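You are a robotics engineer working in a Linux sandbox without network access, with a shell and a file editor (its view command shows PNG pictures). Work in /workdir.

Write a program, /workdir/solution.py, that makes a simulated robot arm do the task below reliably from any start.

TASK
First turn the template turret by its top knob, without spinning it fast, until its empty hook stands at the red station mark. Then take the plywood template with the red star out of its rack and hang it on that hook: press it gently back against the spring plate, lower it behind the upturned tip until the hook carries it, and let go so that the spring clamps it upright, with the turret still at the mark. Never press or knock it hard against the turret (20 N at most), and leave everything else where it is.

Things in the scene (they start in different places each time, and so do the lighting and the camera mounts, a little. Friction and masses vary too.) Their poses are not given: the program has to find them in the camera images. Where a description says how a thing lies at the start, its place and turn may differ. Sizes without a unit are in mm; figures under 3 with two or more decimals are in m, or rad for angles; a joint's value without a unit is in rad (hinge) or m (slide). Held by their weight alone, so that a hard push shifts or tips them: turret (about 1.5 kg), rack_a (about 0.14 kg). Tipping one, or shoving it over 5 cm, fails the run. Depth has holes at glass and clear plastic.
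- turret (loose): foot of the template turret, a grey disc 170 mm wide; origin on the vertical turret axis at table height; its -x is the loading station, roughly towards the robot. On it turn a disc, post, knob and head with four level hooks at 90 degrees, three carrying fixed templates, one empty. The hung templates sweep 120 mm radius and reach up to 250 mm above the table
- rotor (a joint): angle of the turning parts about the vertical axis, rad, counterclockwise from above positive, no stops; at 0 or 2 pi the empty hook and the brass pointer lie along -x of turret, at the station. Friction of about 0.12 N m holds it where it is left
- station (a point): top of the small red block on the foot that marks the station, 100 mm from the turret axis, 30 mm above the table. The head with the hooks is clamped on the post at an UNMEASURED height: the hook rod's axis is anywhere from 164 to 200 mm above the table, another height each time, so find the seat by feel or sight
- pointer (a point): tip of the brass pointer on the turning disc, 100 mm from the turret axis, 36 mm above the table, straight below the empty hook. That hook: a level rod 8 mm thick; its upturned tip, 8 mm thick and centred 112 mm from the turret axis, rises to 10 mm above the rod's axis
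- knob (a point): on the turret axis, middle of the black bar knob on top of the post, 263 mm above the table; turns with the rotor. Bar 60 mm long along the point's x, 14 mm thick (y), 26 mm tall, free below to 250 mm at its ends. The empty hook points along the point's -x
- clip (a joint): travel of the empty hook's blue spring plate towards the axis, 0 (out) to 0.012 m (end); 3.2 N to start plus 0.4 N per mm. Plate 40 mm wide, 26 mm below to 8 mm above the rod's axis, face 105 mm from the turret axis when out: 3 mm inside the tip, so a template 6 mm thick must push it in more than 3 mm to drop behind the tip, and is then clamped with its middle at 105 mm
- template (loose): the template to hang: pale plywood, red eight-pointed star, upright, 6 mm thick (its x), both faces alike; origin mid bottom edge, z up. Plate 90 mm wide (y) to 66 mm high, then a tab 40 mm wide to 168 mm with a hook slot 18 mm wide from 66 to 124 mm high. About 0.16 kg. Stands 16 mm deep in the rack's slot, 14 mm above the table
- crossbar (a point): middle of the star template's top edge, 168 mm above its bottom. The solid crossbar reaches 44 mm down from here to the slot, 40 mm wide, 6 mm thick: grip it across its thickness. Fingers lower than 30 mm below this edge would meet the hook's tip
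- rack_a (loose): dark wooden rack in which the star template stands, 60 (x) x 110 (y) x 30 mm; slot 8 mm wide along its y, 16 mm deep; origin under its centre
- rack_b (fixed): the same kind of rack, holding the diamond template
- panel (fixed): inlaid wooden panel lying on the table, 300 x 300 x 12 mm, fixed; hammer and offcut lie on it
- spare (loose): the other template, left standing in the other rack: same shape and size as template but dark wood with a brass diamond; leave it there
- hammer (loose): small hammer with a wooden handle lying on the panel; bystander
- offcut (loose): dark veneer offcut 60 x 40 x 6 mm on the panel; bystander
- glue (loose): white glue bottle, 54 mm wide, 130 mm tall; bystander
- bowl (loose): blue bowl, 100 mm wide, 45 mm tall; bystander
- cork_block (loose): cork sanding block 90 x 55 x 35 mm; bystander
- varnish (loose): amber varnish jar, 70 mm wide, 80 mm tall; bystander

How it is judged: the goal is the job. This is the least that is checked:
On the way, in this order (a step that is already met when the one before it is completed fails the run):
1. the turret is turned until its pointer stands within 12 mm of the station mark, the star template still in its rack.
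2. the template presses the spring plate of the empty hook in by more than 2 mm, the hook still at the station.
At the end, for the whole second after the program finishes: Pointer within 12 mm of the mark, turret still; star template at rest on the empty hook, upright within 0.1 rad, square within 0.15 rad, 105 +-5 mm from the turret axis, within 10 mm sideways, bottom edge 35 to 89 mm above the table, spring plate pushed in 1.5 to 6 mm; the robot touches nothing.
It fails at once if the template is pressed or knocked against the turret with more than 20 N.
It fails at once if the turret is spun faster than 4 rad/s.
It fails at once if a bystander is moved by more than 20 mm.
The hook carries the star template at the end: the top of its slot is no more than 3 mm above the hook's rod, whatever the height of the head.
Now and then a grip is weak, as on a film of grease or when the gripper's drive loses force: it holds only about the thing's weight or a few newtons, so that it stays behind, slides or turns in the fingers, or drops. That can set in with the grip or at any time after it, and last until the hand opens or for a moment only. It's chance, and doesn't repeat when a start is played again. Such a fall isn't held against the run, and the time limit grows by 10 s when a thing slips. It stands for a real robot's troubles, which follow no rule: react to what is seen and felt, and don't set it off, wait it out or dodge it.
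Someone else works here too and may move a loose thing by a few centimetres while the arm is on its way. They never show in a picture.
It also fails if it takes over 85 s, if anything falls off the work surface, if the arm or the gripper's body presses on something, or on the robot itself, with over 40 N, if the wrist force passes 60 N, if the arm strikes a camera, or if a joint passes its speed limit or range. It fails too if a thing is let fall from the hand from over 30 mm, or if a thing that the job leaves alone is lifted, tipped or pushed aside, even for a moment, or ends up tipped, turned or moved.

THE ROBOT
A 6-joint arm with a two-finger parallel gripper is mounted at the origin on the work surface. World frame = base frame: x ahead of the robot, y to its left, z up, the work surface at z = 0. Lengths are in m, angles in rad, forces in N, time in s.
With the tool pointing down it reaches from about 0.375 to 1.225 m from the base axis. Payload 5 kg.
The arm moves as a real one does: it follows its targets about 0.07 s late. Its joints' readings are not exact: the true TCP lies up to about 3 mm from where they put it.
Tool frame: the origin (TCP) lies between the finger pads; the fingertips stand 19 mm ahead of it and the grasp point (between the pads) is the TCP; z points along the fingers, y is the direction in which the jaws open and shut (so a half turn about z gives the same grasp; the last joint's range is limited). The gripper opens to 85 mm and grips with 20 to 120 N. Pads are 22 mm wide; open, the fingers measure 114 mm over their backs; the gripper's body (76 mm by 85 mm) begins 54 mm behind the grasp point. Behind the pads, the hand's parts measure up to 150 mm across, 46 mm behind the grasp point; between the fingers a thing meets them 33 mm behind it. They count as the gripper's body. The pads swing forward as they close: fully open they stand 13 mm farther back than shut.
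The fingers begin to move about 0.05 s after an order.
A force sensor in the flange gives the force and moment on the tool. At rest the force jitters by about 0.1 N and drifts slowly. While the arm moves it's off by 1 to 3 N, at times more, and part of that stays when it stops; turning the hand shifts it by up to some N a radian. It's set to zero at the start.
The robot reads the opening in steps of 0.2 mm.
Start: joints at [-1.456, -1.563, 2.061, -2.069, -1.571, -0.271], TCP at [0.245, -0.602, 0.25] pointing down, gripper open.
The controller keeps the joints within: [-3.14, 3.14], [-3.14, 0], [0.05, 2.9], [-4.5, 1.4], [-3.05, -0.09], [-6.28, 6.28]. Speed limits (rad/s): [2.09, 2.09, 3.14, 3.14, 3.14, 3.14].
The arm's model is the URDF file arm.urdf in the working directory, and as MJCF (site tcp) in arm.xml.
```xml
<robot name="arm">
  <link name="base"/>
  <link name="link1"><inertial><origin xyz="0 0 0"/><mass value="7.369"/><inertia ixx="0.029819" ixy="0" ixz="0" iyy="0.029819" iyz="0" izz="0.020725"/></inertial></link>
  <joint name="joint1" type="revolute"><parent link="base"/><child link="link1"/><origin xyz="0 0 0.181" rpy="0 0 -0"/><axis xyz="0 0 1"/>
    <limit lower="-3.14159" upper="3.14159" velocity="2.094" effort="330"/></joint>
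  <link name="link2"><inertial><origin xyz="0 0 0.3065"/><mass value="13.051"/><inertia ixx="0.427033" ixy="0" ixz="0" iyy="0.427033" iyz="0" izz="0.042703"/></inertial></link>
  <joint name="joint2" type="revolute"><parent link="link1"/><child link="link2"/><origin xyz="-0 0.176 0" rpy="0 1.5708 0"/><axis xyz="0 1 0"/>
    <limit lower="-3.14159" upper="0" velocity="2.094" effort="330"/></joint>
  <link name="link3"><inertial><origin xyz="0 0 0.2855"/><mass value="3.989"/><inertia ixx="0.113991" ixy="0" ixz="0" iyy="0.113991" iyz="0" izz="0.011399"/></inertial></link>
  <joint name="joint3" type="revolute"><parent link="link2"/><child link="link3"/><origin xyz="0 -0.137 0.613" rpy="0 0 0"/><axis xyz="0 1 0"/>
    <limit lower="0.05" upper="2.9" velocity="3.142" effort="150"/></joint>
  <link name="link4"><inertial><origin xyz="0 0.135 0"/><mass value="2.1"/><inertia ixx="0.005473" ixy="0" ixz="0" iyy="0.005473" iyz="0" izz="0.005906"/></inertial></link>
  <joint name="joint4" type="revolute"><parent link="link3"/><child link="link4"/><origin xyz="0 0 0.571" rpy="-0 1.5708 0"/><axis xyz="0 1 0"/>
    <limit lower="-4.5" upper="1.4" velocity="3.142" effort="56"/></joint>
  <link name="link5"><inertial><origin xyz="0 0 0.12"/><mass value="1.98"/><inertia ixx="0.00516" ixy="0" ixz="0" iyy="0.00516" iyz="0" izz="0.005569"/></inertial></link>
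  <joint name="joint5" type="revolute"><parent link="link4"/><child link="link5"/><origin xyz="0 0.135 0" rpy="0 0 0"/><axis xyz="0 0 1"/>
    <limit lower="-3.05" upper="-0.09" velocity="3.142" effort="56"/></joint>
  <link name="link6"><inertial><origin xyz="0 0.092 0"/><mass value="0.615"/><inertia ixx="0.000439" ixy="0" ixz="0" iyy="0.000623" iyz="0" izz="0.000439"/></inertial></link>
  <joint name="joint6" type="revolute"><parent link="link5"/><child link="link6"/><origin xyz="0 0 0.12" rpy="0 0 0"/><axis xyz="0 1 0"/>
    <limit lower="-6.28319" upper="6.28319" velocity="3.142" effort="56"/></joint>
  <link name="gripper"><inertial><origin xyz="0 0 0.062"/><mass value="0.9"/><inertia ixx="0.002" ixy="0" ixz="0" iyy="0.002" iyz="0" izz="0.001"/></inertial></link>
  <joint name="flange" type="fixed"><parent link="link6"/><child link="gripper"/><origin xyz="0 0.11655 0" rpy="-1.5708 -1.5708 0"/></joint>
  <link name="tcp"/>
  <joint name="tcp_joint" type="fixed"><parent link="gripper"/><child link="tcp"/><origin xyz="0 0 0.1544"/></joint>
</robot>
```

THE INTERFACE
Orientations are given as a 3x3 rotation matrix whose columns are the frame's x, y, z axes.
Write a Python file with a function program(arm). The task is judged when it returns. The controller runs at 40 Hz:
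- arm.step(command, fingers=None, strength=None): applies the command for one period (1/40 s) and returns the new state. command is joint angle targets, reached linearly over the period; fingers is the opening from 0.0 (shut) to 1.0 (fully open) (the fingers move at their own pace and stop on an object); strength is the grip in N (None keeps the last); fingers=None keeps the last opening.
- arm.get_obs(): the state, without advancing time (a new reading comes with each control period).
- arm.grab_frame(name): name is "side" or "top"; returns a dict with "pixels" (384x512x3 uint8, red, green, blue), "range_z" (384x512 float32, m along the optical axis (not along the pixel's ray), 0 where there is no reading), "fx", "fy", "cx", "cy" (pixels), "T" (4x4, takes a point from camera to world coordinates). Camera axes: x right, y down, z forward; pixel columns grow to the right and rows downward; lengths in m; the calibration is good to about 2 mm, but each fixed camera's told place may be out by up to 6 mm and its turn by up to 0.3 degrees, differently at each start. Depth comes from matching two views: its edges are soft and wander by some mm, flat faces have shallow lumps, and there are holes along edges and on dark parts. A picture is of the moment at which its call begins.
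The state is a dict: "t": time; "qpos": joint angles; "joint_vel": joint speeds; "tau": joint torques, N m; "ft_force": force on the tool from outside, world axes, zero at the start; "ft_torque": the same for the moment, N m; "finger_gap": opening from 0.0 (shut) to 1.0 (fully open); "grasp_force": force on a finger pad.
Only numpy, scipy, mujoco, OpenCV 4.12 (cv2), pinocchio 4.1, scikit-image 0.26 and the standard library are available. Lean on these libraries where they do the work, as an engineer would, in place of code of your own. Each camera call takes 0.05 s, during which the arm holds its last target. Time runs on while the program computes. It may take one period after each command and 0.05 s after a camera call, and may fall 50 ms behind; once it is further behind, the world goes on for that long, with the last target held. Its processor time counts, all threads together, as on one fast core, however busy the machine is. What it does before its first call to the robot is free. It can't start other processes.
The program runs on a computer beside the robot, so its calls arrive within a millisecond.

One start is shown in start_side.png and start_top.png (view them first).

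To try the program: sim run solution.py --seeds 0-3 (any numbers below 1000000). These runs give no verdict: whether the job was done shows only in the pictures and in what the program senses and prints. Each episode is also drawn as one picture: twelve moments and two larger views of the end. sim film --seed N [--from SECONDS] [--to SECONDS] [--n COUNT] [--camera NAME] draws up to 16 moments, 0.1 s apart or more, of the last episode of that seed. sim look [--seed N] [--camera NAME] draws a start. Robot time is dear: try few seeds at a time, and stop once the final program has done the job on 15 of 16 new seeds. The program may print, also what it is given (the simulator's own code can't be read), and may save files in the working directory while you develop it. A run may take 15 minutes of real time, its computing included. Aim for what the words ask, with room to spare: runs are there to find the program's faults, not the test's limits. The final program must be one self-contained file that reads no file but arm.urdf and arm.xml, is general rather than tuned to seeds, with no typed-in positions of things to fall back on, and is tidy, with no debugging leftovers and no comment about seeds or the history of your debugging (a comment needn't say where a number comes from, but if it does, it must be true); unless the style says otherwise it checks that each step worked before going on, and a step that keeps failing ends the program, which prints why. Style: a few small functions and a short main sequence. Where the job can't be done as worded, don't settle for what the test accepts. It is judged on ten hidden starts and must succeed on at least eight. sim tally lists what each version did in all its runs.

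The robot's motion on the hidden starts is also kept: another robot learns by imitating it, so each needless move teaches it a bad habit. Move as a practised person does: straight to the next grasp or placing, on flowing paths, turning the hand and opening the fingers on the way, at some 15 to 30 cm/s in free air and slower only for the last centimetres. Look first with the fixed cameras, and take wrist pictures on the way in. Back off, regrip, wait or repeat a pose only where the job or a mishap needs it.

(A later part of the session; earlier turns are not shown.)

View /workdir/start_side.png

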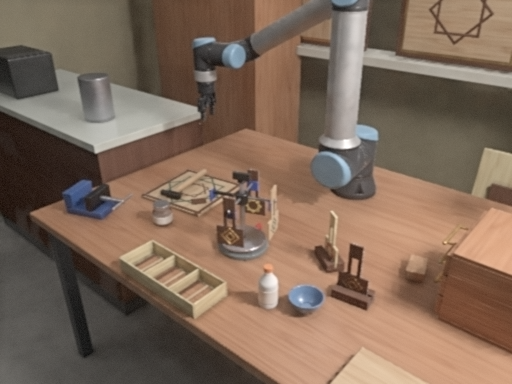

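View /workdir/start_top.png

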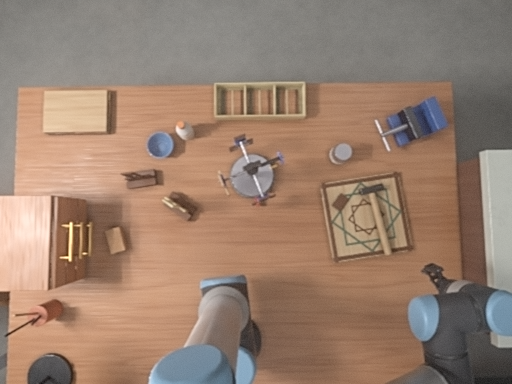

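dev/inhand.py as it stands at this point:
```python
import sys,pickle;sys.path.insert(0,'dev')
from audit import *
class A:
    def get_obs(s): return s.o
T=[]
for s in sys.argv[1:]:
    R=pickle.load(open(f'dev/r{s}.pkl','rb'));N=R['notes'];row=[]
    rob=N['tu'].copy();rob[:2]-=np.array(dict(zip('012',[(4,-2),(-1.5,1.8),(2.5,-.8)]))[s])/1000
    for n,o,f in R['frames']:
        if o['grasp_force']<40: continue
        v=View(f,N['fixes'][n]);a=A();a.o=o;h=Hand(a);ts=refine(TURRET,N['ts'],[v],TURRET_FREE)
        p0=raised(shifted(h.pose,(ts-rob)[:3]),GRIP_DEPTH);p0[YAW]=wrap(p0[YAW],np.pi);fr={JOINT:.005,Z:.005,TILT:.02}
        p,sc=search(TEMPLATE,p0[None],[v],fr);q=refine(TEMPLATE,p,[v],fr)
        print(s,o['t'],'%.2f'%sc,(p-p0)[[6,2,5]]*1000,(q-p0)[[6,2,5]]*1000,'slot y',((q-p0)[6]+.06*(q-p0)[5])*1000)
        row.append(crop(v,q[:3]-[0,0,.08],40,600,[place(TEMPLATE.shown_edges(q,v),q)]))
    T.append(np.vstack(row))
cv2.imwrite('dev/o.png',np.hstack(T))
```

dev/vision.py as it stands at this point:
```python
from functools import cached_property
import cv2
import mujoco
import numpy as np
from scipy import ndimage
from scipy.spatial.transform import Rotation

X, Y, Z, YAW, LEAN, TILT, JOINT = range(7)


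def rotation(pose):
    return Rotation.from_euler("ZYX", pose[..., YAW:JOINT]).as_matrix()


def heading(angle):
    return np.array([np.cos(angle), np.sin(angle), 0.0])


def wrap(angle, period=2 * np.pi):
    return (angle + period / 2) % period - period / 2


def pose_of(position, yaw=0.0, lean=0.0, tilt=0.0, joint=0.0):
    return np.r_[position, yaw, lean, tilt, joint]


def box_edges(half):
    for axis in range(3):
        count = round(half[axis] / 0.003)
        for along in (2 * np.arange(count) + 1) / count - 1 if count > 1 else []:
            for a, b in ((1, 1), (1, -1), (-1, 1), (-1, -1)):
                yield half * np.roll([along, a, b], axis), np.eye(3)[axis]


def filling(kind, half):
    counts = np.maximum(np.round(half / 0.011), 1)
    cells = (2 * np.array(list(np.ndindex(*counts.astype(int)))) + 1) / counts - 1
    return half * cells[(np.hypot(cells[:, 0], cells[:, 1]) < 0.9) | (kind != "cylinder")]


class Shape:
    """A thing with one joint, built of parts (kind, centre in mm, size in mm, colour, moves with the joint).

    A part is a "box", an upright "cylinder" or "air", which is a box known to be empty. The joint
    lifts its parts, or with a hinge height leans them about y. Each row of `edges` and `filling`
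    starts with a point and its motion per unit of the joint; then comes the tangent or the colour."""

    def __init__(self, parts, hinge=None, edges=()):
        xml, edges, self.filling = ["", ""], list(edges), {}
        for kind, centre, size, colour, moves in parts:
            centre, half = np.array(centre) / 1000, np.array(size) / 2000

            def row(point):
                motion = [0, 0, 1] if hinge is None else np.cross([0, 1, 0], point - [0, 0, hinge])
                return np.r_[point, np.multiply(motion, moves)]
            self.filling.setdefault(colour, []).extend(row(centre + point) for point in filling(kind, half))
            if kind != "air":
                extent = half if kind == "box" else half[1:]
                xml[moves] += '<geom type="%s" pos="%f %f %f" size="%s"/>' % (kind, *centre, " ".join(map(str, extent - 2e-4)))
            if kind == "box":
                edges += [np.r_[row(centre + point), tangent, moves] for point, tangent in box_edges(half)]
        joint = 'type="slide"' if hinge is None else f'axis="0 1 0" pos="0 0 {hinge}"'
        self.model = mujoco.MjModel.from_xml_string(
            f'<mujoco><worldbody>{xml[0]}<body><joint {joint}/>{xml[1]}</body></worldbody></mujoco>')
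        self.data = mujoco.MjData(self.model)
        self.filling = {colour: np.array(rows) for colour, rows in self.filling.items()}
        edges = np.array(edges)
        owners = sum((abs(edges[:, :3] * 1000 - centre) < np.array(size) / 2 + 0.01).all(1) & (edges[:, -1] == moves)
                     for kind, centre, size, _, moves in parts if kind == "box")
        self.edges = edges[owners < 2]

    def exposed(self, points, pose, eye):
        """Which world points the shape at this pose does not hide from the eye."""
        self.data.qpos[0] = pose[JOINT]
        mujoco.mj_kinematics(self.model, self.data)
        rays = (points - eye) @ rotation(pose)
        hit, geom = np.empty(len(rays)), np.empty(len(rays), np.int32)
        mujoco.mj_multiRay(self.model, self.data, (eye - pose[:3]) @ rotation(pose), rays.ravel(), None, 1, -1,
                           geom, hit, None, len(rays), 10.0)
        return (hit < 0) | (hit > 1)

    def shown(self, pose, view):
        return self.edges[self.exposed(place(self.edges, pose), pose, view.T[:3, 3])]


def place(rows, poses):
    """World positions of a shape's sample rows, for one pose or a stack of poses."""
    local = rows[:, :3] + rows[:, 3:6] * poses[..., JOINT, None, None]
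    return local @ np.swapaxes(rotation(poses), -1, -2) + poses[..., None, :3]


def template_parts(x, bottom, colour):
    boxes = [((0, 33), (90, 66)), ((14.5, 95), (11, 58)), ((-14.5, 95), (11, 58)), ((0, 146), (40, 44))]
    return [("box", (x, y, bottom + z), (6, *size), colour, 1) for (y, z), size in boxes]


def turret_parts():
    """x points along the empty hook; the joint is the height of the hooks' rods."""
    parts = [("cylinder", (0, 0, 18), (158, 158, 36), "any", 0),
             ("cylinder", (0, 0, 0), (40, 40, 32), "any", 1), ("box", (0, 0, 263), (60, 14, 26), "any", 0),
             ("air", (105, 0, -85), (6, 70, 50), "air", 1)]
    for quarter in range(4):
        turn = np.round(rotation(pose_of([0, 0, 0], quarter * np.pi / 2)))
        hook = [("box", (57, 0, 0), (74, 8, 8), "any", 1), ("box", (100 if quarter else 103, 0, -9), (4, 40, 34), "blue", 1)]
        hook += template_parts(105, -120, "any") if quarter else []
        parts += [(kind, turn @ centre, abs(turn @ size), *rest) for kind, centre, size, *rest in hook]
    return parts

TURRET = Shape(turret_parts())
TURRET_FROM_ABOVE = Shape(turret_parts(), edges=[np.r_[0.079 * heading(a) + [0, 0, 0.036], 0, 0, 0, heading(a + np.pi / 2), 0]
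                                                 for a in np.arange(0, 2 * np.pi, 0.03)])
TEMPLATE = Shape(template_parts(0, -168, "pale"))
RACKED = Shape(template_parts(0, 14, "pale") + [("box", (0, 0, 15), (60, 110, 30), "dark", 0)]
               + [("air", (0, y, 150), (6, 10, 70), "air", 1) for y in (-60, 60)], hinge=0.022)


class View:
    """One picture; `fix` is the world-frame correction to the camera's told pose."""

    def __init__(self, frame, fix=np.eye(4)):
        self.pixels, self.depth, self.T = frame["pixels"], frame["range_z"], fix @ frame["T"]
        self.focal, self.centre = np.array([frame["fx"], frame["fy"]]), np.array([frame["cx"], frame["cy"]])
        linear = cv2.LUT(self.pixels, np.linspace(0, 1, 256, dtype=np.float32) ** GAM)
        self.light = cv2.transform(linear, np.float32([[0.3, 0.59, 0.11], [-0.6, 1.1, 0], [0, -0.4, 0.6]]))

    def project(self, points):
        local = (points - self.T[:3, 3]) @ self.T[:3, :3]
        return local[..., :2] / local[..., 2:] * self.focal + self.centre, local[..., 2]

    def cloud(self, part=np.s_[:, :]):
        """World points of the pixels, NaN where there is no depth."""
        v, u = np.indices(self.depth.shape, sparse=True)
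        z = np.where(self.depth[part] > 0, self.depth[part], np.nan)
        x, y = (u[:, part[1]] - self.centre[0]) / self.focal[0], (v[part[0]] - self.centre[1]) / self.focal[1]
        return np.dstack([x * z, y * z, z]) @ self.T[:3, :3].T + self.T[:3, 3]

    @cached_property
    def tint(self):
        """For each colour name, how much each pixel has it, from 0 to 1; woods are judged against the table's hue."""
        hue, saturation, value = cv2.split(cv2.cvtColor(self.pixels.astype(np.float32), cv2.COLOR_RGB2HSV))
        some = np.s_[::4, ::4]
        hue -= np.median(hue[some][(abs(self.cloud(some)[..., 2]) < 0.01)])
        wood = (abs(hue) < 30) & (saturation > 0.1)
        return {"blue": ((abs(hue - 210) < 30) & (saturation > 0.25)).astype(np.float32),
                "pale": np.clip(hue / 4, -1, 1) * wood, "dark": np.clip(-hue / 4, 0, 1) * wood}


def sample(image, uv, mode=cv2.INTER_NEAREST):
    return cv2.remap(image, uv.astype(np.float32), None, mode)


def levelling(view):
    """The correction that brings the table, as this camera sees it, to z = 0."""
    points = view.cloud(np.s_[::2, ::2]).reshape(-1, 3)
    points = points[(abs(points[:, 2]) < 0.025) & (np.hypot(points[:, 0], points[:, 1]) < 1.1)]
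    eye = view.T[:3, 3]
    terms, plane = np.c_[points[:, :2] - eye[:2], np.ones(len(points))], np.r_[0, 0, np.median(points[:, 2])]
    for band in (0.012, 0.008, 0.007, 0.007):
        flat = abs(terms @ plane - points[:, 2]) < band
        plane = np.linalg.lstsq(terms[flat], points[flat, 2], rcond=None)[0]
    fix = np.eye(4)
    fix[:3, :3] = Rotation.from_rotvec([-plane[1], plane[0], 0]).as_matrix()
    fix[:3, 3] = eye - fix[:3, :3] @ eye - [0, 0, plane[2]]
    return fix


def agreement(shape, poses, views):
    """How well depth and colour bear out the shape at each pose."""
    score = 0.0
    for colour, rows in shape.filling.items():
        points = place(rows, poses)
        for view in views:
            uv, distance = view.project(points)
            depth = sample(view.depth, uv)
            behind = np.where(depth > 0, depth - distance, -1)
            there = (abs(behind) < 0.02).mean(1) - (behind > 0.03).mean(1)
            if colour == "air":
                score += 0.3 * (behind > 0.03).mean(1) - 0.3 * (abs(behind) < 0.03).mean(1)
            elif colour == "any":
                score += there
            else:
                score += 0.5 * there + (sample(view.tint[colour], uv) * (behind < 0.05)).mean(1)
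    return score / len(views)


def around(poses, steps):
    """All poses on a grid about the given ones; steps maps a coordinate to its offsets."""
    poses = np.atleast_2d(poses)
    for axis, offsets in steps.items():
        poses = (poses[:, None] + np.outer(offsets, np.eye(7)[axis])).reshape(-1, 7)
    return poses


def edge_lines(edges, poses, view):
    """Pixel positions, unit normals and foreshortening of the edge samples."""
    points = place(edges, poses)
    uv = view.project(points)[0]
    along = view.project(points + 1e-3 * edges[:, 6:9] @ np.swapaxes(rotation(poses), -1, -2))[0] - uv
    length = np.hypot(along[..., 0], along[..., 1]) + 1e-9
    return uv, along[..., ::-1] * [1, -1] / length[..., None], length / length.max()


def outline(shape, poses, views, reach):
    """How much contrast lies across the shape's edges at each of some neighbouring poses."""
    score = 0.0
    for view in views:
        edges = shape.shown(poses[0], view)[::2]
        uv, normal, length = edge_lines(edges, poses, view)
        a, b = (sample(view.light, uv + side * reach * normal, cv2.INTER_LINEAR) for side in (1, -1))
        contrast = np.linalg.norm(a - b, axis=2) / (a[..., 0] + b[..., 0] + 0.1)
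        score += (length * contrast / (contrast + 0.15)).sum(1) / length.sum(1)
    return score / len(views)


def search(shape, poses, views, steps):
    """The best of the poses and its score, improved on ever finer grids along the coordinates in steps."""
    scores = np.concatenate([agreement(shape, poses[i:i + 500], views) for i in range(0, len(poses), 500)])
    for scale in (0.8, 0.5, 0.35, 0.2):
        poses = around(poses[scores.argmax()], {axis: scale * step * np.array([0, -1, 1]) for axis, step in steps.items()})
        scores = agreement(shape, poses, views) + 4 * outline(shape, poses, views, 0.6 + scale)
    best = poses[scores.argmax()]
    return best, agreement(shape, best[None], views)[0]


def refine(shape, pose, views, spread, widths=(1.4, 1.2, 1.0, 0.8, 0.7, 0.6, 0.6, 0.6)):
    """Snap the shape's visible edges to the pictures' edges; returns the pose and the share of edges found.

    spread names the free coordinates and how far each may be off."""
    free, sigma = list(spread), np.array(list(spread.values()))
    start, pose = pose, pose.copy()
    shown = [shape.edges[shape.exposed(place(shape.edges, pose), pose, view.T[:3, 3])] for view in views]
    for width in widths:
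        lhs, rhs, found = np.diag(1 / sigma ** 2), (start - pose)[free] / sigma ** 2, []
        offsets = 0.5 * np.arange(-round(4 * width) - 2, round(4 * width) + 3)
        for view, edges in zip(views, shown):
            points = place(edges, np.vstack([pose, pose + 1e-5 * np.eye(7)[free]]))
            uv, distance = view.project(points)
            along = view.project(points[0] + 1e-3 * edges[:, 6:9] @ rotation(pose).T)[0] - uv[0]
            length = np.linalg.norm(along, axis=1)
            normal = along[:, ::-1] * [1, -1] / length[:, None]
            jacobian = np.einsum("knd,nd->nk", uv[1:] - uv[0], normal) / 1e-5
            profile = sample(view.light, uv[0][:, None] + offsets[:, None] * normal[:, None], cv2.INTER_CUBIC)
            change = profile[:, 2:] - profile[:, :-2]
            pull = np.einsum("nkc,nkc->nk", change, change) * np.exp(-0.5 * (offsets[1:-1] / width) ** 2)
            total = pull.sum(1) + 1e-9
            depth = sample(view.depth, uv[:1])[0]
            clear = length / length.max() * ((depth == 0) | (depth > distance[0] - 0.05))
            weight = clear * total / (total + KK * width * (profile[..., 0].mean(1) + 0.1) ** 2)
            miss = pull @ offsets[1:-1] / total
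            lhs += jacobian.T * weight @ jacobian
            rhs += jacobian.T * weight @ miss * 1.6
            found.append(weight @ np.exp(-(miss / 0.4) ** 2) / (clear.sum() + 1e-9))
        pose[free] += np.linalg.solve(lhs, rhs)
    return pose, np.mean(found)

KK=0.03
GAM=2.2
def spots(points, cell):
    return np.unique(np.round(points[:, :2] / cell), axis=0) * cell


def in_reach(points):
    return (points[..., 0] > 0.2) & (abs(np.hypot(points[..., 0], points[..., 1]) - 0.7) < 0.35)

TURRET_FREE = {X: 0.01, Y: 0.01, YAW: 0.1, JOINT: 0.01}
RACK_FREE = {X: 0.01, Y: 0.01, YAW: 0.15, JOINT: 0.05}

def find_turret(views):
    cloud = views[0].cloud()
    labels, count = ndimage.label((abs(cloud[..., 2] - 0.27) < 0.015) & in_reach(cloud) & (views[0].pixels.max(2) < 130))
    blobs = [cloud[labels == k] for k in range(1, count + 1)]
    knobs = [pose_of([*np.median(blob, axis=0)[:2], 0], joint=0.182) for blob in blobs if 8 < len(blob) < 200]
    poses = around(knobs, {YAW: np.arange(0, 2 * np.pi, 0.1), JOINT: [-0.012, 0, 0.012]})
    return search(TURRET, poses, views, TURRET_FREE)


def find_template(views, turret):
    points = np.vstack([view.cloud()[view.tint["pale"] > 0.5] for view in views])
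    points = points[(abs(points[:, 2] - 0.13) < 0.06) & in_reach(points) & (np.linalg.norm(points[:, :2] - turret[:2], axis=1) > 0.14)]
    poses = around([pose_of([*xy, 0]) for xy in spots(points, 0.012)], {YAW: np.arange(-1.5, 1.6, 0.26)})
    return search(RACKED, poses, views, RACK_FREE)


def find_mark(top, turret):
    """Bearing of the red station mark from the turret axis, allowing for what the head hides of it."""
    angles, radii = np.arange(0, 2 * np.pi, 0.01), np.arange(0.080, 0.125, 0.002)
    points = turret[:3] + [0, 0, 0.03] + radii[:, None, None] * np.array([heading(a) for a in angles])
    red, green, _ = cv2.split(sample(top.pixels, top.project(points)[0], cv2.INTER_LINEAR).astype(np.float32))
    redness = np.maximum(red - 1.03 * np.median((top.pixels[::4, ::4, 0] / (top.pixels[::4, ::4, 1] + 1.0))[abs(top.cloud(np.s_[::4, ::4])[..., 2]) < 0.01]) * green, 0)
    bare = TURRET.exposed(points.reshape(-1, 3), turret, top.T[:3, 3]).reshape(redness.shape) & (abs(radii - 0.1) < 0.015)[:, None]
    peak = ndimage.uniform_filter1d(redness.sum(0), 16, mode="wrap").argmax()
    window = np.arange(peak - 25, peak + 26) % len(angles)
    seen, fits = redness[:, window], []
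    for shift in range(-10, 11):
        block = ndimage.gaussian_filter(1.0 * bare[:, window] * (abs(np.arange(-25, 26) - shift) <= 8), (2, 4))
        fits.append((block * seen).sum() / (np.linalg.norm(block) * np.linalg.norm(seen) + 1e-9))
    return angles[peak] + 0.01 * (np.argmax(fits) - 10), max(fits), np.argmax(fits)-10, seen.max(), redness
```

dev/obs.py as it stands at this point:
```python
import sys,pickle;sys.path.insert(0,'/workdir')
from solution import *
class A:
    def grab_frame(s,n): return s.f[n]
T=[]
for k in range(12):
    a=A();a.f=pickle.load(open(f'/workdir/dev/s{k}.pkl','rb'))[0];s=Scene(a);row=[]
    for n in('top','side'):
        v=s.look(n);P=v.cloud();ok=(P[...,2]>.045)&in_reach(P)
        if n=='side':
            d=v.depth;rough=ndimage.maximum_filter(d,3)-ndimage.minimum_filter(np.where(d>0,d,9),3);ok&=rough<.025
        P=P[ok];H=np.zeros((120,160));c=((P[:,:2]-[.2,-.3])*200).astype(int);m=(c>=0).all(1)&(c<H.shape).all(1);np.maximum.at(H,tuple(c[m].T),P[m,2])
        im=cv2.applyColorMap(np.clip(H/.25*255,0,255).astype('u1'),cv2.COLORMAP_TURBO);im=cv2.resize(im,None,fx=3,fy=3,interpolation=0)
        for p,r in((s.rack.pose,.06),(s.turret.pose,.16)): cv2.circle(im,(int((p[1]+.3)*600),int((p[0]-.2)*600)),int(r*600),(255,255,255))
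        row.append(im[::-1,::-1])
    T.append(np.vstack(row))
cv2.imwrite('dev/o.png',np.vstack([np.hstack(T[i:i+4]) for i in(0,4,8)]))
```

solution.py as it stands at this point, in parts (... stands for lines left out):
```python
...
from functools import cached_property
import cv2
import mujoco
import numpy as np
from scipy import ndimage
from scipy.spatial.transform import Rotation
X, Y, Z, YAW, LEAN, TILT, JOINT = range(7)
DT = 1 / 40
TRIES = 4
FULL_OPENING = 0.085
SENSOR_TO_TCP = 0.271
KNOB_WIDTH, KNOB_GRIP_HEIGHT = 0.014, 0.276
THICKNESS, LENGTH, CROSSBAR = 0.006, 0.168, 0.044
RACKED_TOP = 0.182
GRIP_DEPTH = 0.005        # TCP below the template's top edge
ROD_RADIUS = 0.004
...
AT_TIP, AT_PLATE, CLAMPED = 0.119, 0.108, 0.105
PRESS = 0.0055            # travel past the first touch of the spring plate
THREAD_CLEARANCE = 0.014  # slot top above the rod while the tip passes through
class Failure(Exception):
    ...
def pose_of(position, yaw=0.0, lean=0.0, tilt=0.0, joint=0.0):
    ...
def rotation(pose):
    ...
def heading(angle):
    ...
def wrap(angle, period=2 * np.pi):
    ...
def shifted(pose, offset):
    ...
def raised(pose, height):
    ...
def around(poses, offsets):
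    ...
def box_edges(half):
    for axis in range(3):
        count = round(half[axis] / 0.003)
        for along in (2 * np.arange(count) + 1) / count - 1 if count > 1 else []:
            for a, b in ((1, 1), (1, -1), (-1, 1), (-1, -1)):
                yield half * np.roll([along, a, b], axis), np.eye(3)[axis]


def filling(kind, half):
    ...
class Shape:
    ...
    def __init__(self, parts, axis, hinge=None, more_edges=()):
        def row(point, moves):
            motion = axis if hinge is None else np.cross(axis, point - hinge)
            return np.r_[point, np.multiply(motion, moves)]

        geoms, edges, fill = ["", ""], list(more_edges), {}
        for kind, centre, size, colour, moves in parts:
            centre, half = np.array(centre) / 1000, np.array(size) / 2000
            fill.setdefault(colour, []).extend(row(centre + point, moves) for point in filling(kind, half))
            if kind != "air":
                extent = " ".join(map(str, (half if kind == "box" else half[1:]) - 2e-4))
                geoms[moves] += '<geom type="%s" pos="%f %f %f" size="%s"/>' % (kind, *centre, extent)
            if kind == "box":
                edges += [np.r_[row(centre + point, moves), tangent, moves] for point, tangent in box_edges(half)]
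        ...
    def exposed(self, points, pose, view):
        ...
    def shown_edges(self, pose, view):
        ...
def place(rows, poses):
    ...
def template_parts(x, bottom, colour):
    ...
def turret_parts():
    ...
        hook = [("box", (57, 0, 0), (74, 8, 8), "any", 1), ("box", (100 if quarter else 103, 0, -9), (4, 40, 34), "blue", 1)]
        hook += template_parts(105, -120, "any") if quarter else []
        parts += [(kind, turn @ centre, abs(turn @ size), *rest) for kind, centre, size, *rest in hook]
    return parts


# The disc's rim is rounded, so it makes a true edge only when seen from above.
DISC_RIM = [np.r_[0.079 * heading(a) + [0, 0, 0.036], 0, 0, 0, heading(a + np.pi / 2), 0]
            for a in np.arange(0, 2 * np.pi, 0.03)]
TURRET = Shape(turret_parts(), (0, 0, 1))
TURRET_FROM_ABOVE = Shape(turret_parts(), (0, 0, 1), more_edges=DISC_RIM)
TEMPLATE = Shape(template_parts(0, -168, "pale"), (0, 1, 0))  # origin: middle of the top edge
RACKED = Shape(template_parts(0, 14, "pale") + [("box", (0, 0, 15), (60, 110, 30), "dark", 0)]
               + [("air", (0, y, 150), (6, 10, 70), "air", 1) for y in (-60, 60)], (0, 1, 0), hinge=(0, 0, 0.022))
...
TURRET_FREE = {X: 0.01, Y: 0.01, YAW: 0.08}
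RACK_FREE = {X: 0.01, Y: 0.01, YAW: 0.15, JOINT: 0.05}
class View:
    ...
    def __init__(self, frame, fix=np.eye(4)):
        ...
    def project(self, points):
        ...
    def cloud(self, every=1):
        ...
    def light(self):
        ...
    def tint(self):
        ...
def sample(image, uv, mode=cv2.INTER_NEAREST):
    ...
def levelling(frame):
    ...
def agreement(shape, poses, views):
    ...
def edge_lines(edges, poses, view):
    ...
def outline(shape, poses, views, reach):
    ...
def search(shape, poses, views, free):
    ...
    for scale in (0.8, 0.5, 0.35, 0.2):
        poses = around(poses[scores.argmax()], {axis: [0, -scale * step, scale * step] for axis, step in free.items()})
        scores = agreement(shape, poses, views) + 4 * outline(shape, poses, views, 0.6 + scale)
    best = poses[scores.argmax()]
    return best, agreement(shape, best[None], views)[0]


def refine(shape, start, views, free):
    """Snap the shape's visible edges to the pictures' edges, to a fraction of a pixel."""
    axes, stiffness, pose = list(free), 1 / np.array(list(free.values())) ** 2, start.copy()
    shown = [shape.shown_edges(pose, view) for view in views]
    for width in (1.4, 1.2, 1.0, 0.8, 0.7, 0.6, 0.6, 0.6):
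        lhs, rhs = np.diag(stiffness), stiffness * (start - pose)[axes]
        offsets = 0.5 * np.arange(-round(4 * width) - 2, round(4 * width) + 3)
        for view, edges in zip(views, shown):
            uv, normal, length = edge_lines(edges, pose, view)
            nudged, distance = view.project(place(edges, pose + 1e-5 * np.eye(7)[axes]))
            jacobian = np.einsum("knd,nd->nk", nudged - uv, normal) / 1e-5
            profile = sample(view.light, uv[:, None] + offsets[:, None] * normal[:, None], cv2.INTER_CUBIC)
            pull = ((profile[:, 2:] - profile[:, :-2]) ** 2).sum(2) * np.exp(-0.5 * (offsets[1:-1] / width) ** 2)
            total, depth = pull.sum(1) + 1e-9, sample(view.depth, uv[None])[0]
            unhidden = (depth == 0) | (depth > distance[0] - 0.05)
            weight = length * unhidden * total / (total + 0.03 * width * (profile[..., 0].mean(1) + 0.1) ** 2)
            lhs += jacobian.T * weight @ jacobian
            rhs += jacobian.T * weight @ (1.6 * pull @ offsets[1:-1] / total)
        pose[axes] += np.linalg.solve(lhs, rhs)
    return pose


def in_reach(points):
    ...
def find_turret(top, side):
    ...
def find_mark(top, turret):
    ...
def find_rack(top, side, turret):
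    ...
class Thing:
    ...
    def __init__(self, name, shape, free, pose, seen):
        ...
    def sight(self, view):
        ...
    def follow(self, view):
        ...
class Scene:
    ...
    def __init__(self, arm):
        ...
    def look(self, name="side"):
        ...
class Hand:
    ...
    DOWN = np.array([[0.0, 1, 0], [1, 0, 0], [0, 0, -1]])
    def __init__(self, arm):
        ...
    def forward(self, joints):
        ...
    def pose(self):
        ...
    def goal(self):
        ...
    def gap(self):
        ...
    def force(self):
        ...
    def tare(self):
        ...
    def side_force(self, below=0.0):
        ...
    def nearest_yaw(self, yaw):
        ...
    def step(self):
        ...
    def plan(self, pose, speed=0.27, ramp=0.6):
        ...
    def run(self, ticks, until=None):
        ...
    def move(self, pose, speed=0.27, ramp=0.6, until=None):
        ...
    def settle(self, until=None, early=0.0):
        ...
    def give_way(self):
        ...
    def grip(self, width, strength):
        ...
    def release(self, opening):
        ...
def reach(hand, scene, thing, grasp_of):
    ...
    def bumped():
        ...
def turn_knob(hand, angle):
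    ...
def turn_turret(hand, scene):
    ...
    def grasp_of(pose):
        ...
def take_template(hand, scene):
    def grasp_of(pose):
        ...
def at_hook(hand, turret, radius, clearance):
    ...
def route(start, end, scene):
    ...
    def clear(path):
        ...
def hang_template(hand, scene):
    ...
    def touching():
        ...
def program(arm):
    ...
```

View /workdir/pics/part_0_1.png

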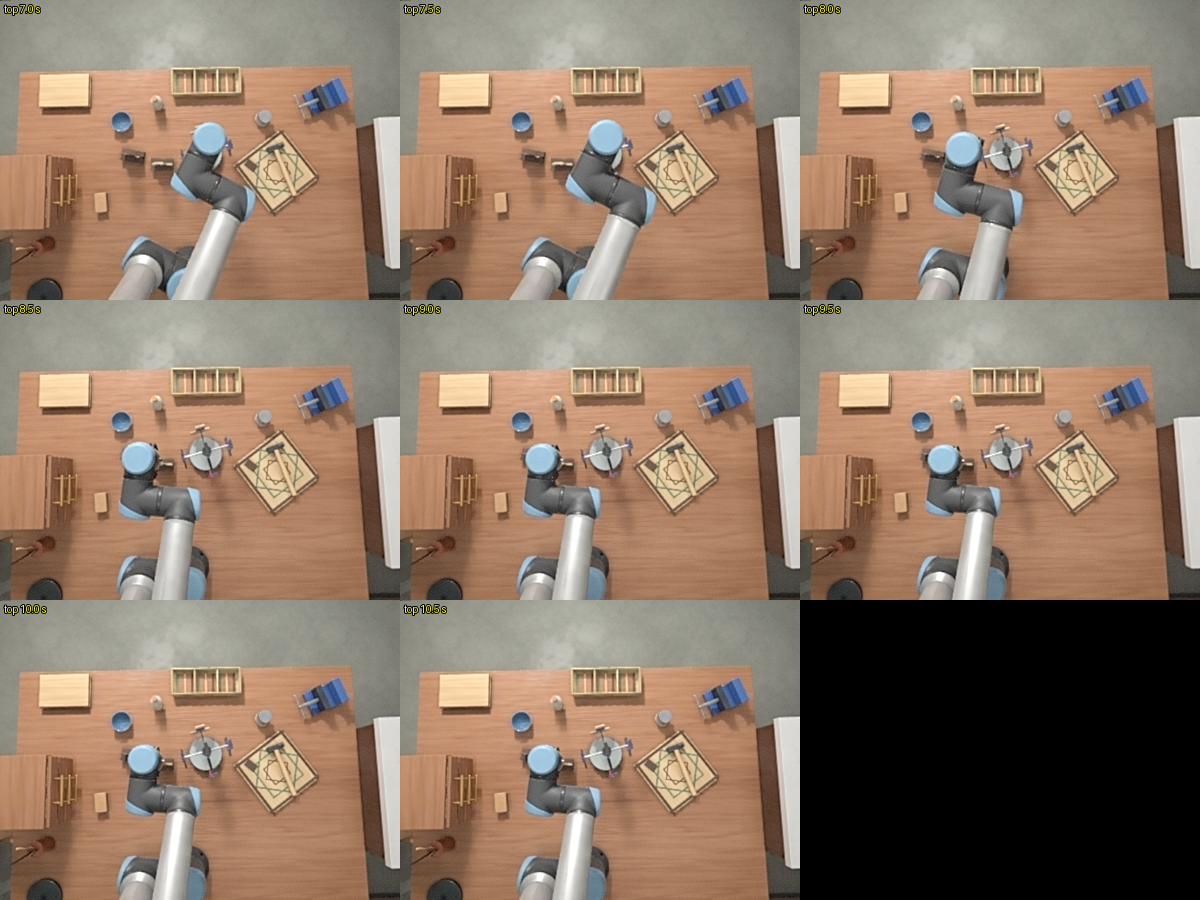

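```bash
cd /workdir; python - <<'E'
s=open('solution.py').read()
s=s.replace("yield half * np.roll([along, a, b], axis), np.eye(3)[axis]","yield half * np.roll([along, a, b], axis), np.eye(3)[axis], np.roll([0, a, b], axis)")
s=s.replace("""edges += [np.r_[row(centre + point, moves), tangent, moves] for point, tangent in box_edges(half)]""","""edges += [np.r_[row(centre + point, moves), tangent, corner * (colour == "pale"), moves]
                          for point, tangent, corner in box_edges(half)]""")
s=s.replace("heading(a + np.pi / 2), 0]","heading(a + np.pi / 2), 0, 0, 0, 0]")
s=s.replace('''def refine(''','''def bright_side(edges, pose, view, uv, normal):
    """+1 or -1 where the plywood's bright rim lies on that side of an edge, 0 where that is not known."""
    points, turn, corner = place(edges, pose), rotation(pose), edges[:, 9:12]
    rim_shows = (((corner * [0, 1, 1]) @ turn.T) * (view.T[:3, 3] - points)).sum(1) > 0.15
    inward = view.project(points - 1e-3 * corner[:, :1] * turn[:, 0])[0] - uv
    return np.sign((inward * normal).sum(1)) * rim_shows


def refine(''')
s=s.replace('''            pull = ((profile[:, 2:] - profile[:, :-2]) ** 2).sum(2) * np.exp(-0.5 * (offsets[1:-1] / width) ** 2)
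''','''            change = profile[:, 2:] - profile[:, :-2]
            change[change[..., 0] * bright_side(edges, pose, view, uv, normal)[:, None] < 0] = 0
            pull = (change ** 2).sum(2) * np.exp(-0.5 * (offsets[1:-1] / width) ** 2)
''')
open('solution.py','w').write(s)
E
python dev/inhand.py 0 1 2; python dev/audit.py 0 1 2
cat > dev/sc.py <<'E'
import sys,pickle,time;sys.path.insert(0,'/workdir')
import solution as S,numpy as np
np.set_printoptions(precision=1,suppress=True,linewidth=200)
class A:
    def grab_frame(s,n): return s.f[n]
for k in range(12):
    a=A();a.f=pickle.load(open(f'/workdir/dev/s{k}.pkl','rb'))[0];t=time.process_time();s=S.Scene(a);I=[0,1,3,6]
    print(k,'%.2f'%(time.process_time()-t),s.turret.pose[I]*1000,s.turret.bias[I]*1000,'%.2f'%s.to_turn,s.rack.pose[I]*1000,s.rack.bias[I]*1000,'du %.1f'%((s.rack.bias-s.turret.bias)[:2]@[-660,750]))
E
python dev/sc.py
```

View /workdir/dev/o.png

```text
0 10.3333 0.55 [ -1.5  -0.8 -14. ] [ 0.6  1.4 -1.3] slot y 0.5294171441437264
0 13.7833 0.57 [ 1.7  7.3 16. ] [2.5 4.4 8.2] slot y 3.024683960551162
1 10.25 1.29 [  0.7   4.8 -15. ] [-5.7  2.   9.9] slot y -5.100318118547441
1 12.5 0.68 [ 0.  0. -4.] [-3.3  1.3  9.3] slot y -2.761409083679271
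2 11.425 0.34 [-1. -1. 10.] [ 3.5  3.3 13.2] slot y 4.288182695292441
2 14.95 0.49 [ 5.5 -4.2 33. ] [  5.1  -2.8 -19.3] slot y 3.9603812401574103
0 score 0.57 radial 105.8 lateral -2.5 gap above rod 1.1 tilt -0.019 mark off 1.2 mm
1 score 1.07 radial 105.9 lateral 2.9 gap above rod -1.9 tilt 0.003 mark off -13.0 mm
2 score 0.44 radial 104.8 lateral -6.2 gap above rod -0.3 tilt 0.027 mark off 4.8 mm
0 0.31 [ 644.9  -72.7 1414.1  170.4] [-1.3 -0.4  2.   0. ] 1.61 [452.5 120.5 281.2   7.4] [ -4.   -3.9   5.4 -19.8] du -0.8
1 0.25 [ 534.   -86.9 5672.9  181.3] [4.3 0.5 9.8 0. ] -2.28 [487.4 119.4 -31.1   4.4] [  4.5  -0.2 -42.8  23.8] du -0.7
2 0.26 [604.9 -60.8 194.  177.3] [ 5.6 -4.8 19.2  0. ] 2.77 [ 506.9  123.4 -117.2   -5.7] [ 4.4  1.4 13.1 -6.1] du 5.4
3 0.23 [ 562.2 -134.  4578.   178.2] [-4.2 -0.9 11.8  0. ] -1.31 [ 553.5  224.9 -598.6   -0.3] [ -0.6   3.6 -10.2  -2. ] du 1.0
4 0.25 [ 682.7 -109.8 4256.5  184.7] [ 3.5 -1.7  4.4  0. ] -1.19 [492.5  85.1 231.9   7.4] [-4.2 -5.7 34.9 -8.8] du 2.0
5 0.22 [604.8 -50.3 161.1 194.8] [5.2 0.8 4.  0. ] 2.79 [377.1 209.5 -86.4  -2.9] [ 0.5  3.   3.7 -9.6] du 4.8
6 0.20 [ 681.6 -139.4 1946.9  186.3] [-1.6 -1.3 -6.5  0. ] 1.13 [ 510.7  415.5 -419.9  -19.8] [ 1.2  6.4 10.5 27.6] du 3.9
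7 0.18 [ 647.7  -56.7 5264.8  196.3] [ 7.9 -1.8  0.6  0. ] -2.24 [ 497.6  297.  -180.   -16.2] [ 4.2  6.3 -2.1 -1.9] du 8.5
8 0.24 [ 595.7 -170.6 1658.   180.1] [2.7 3.6 4.6 0. ] 1.61 [612.8 212.8 -77.8   9.1] [  2.2  -2.  -16.3  -7. ] du -3.9
9 0.25 [ 641.1 -188.6 1003.9  201.8] [ 3.3 -3.4  4.3  0. ] 2.30 [ 601.   259.9 -396.8    1.8] [-6.3 -8.  -1.6  1.1] du 2.9
10 0.22 [ 706.9  -28.4 4531.9  196.3] [ 2.7 -6.6  9.6  0. ] -1.57 [496.7 182.8 315.7  17.4] [  8.3  -0.8 -17.9 -21.8] du 0.7
11 0.24 [ 598.3  -65.6 6106.7  173.8] [5.3 8.1 3.3 0. ] -3.07 [564.9 213.3 261.6  22.8] [ -0.3   2.5   8.6 -13.9] du -0.6
```

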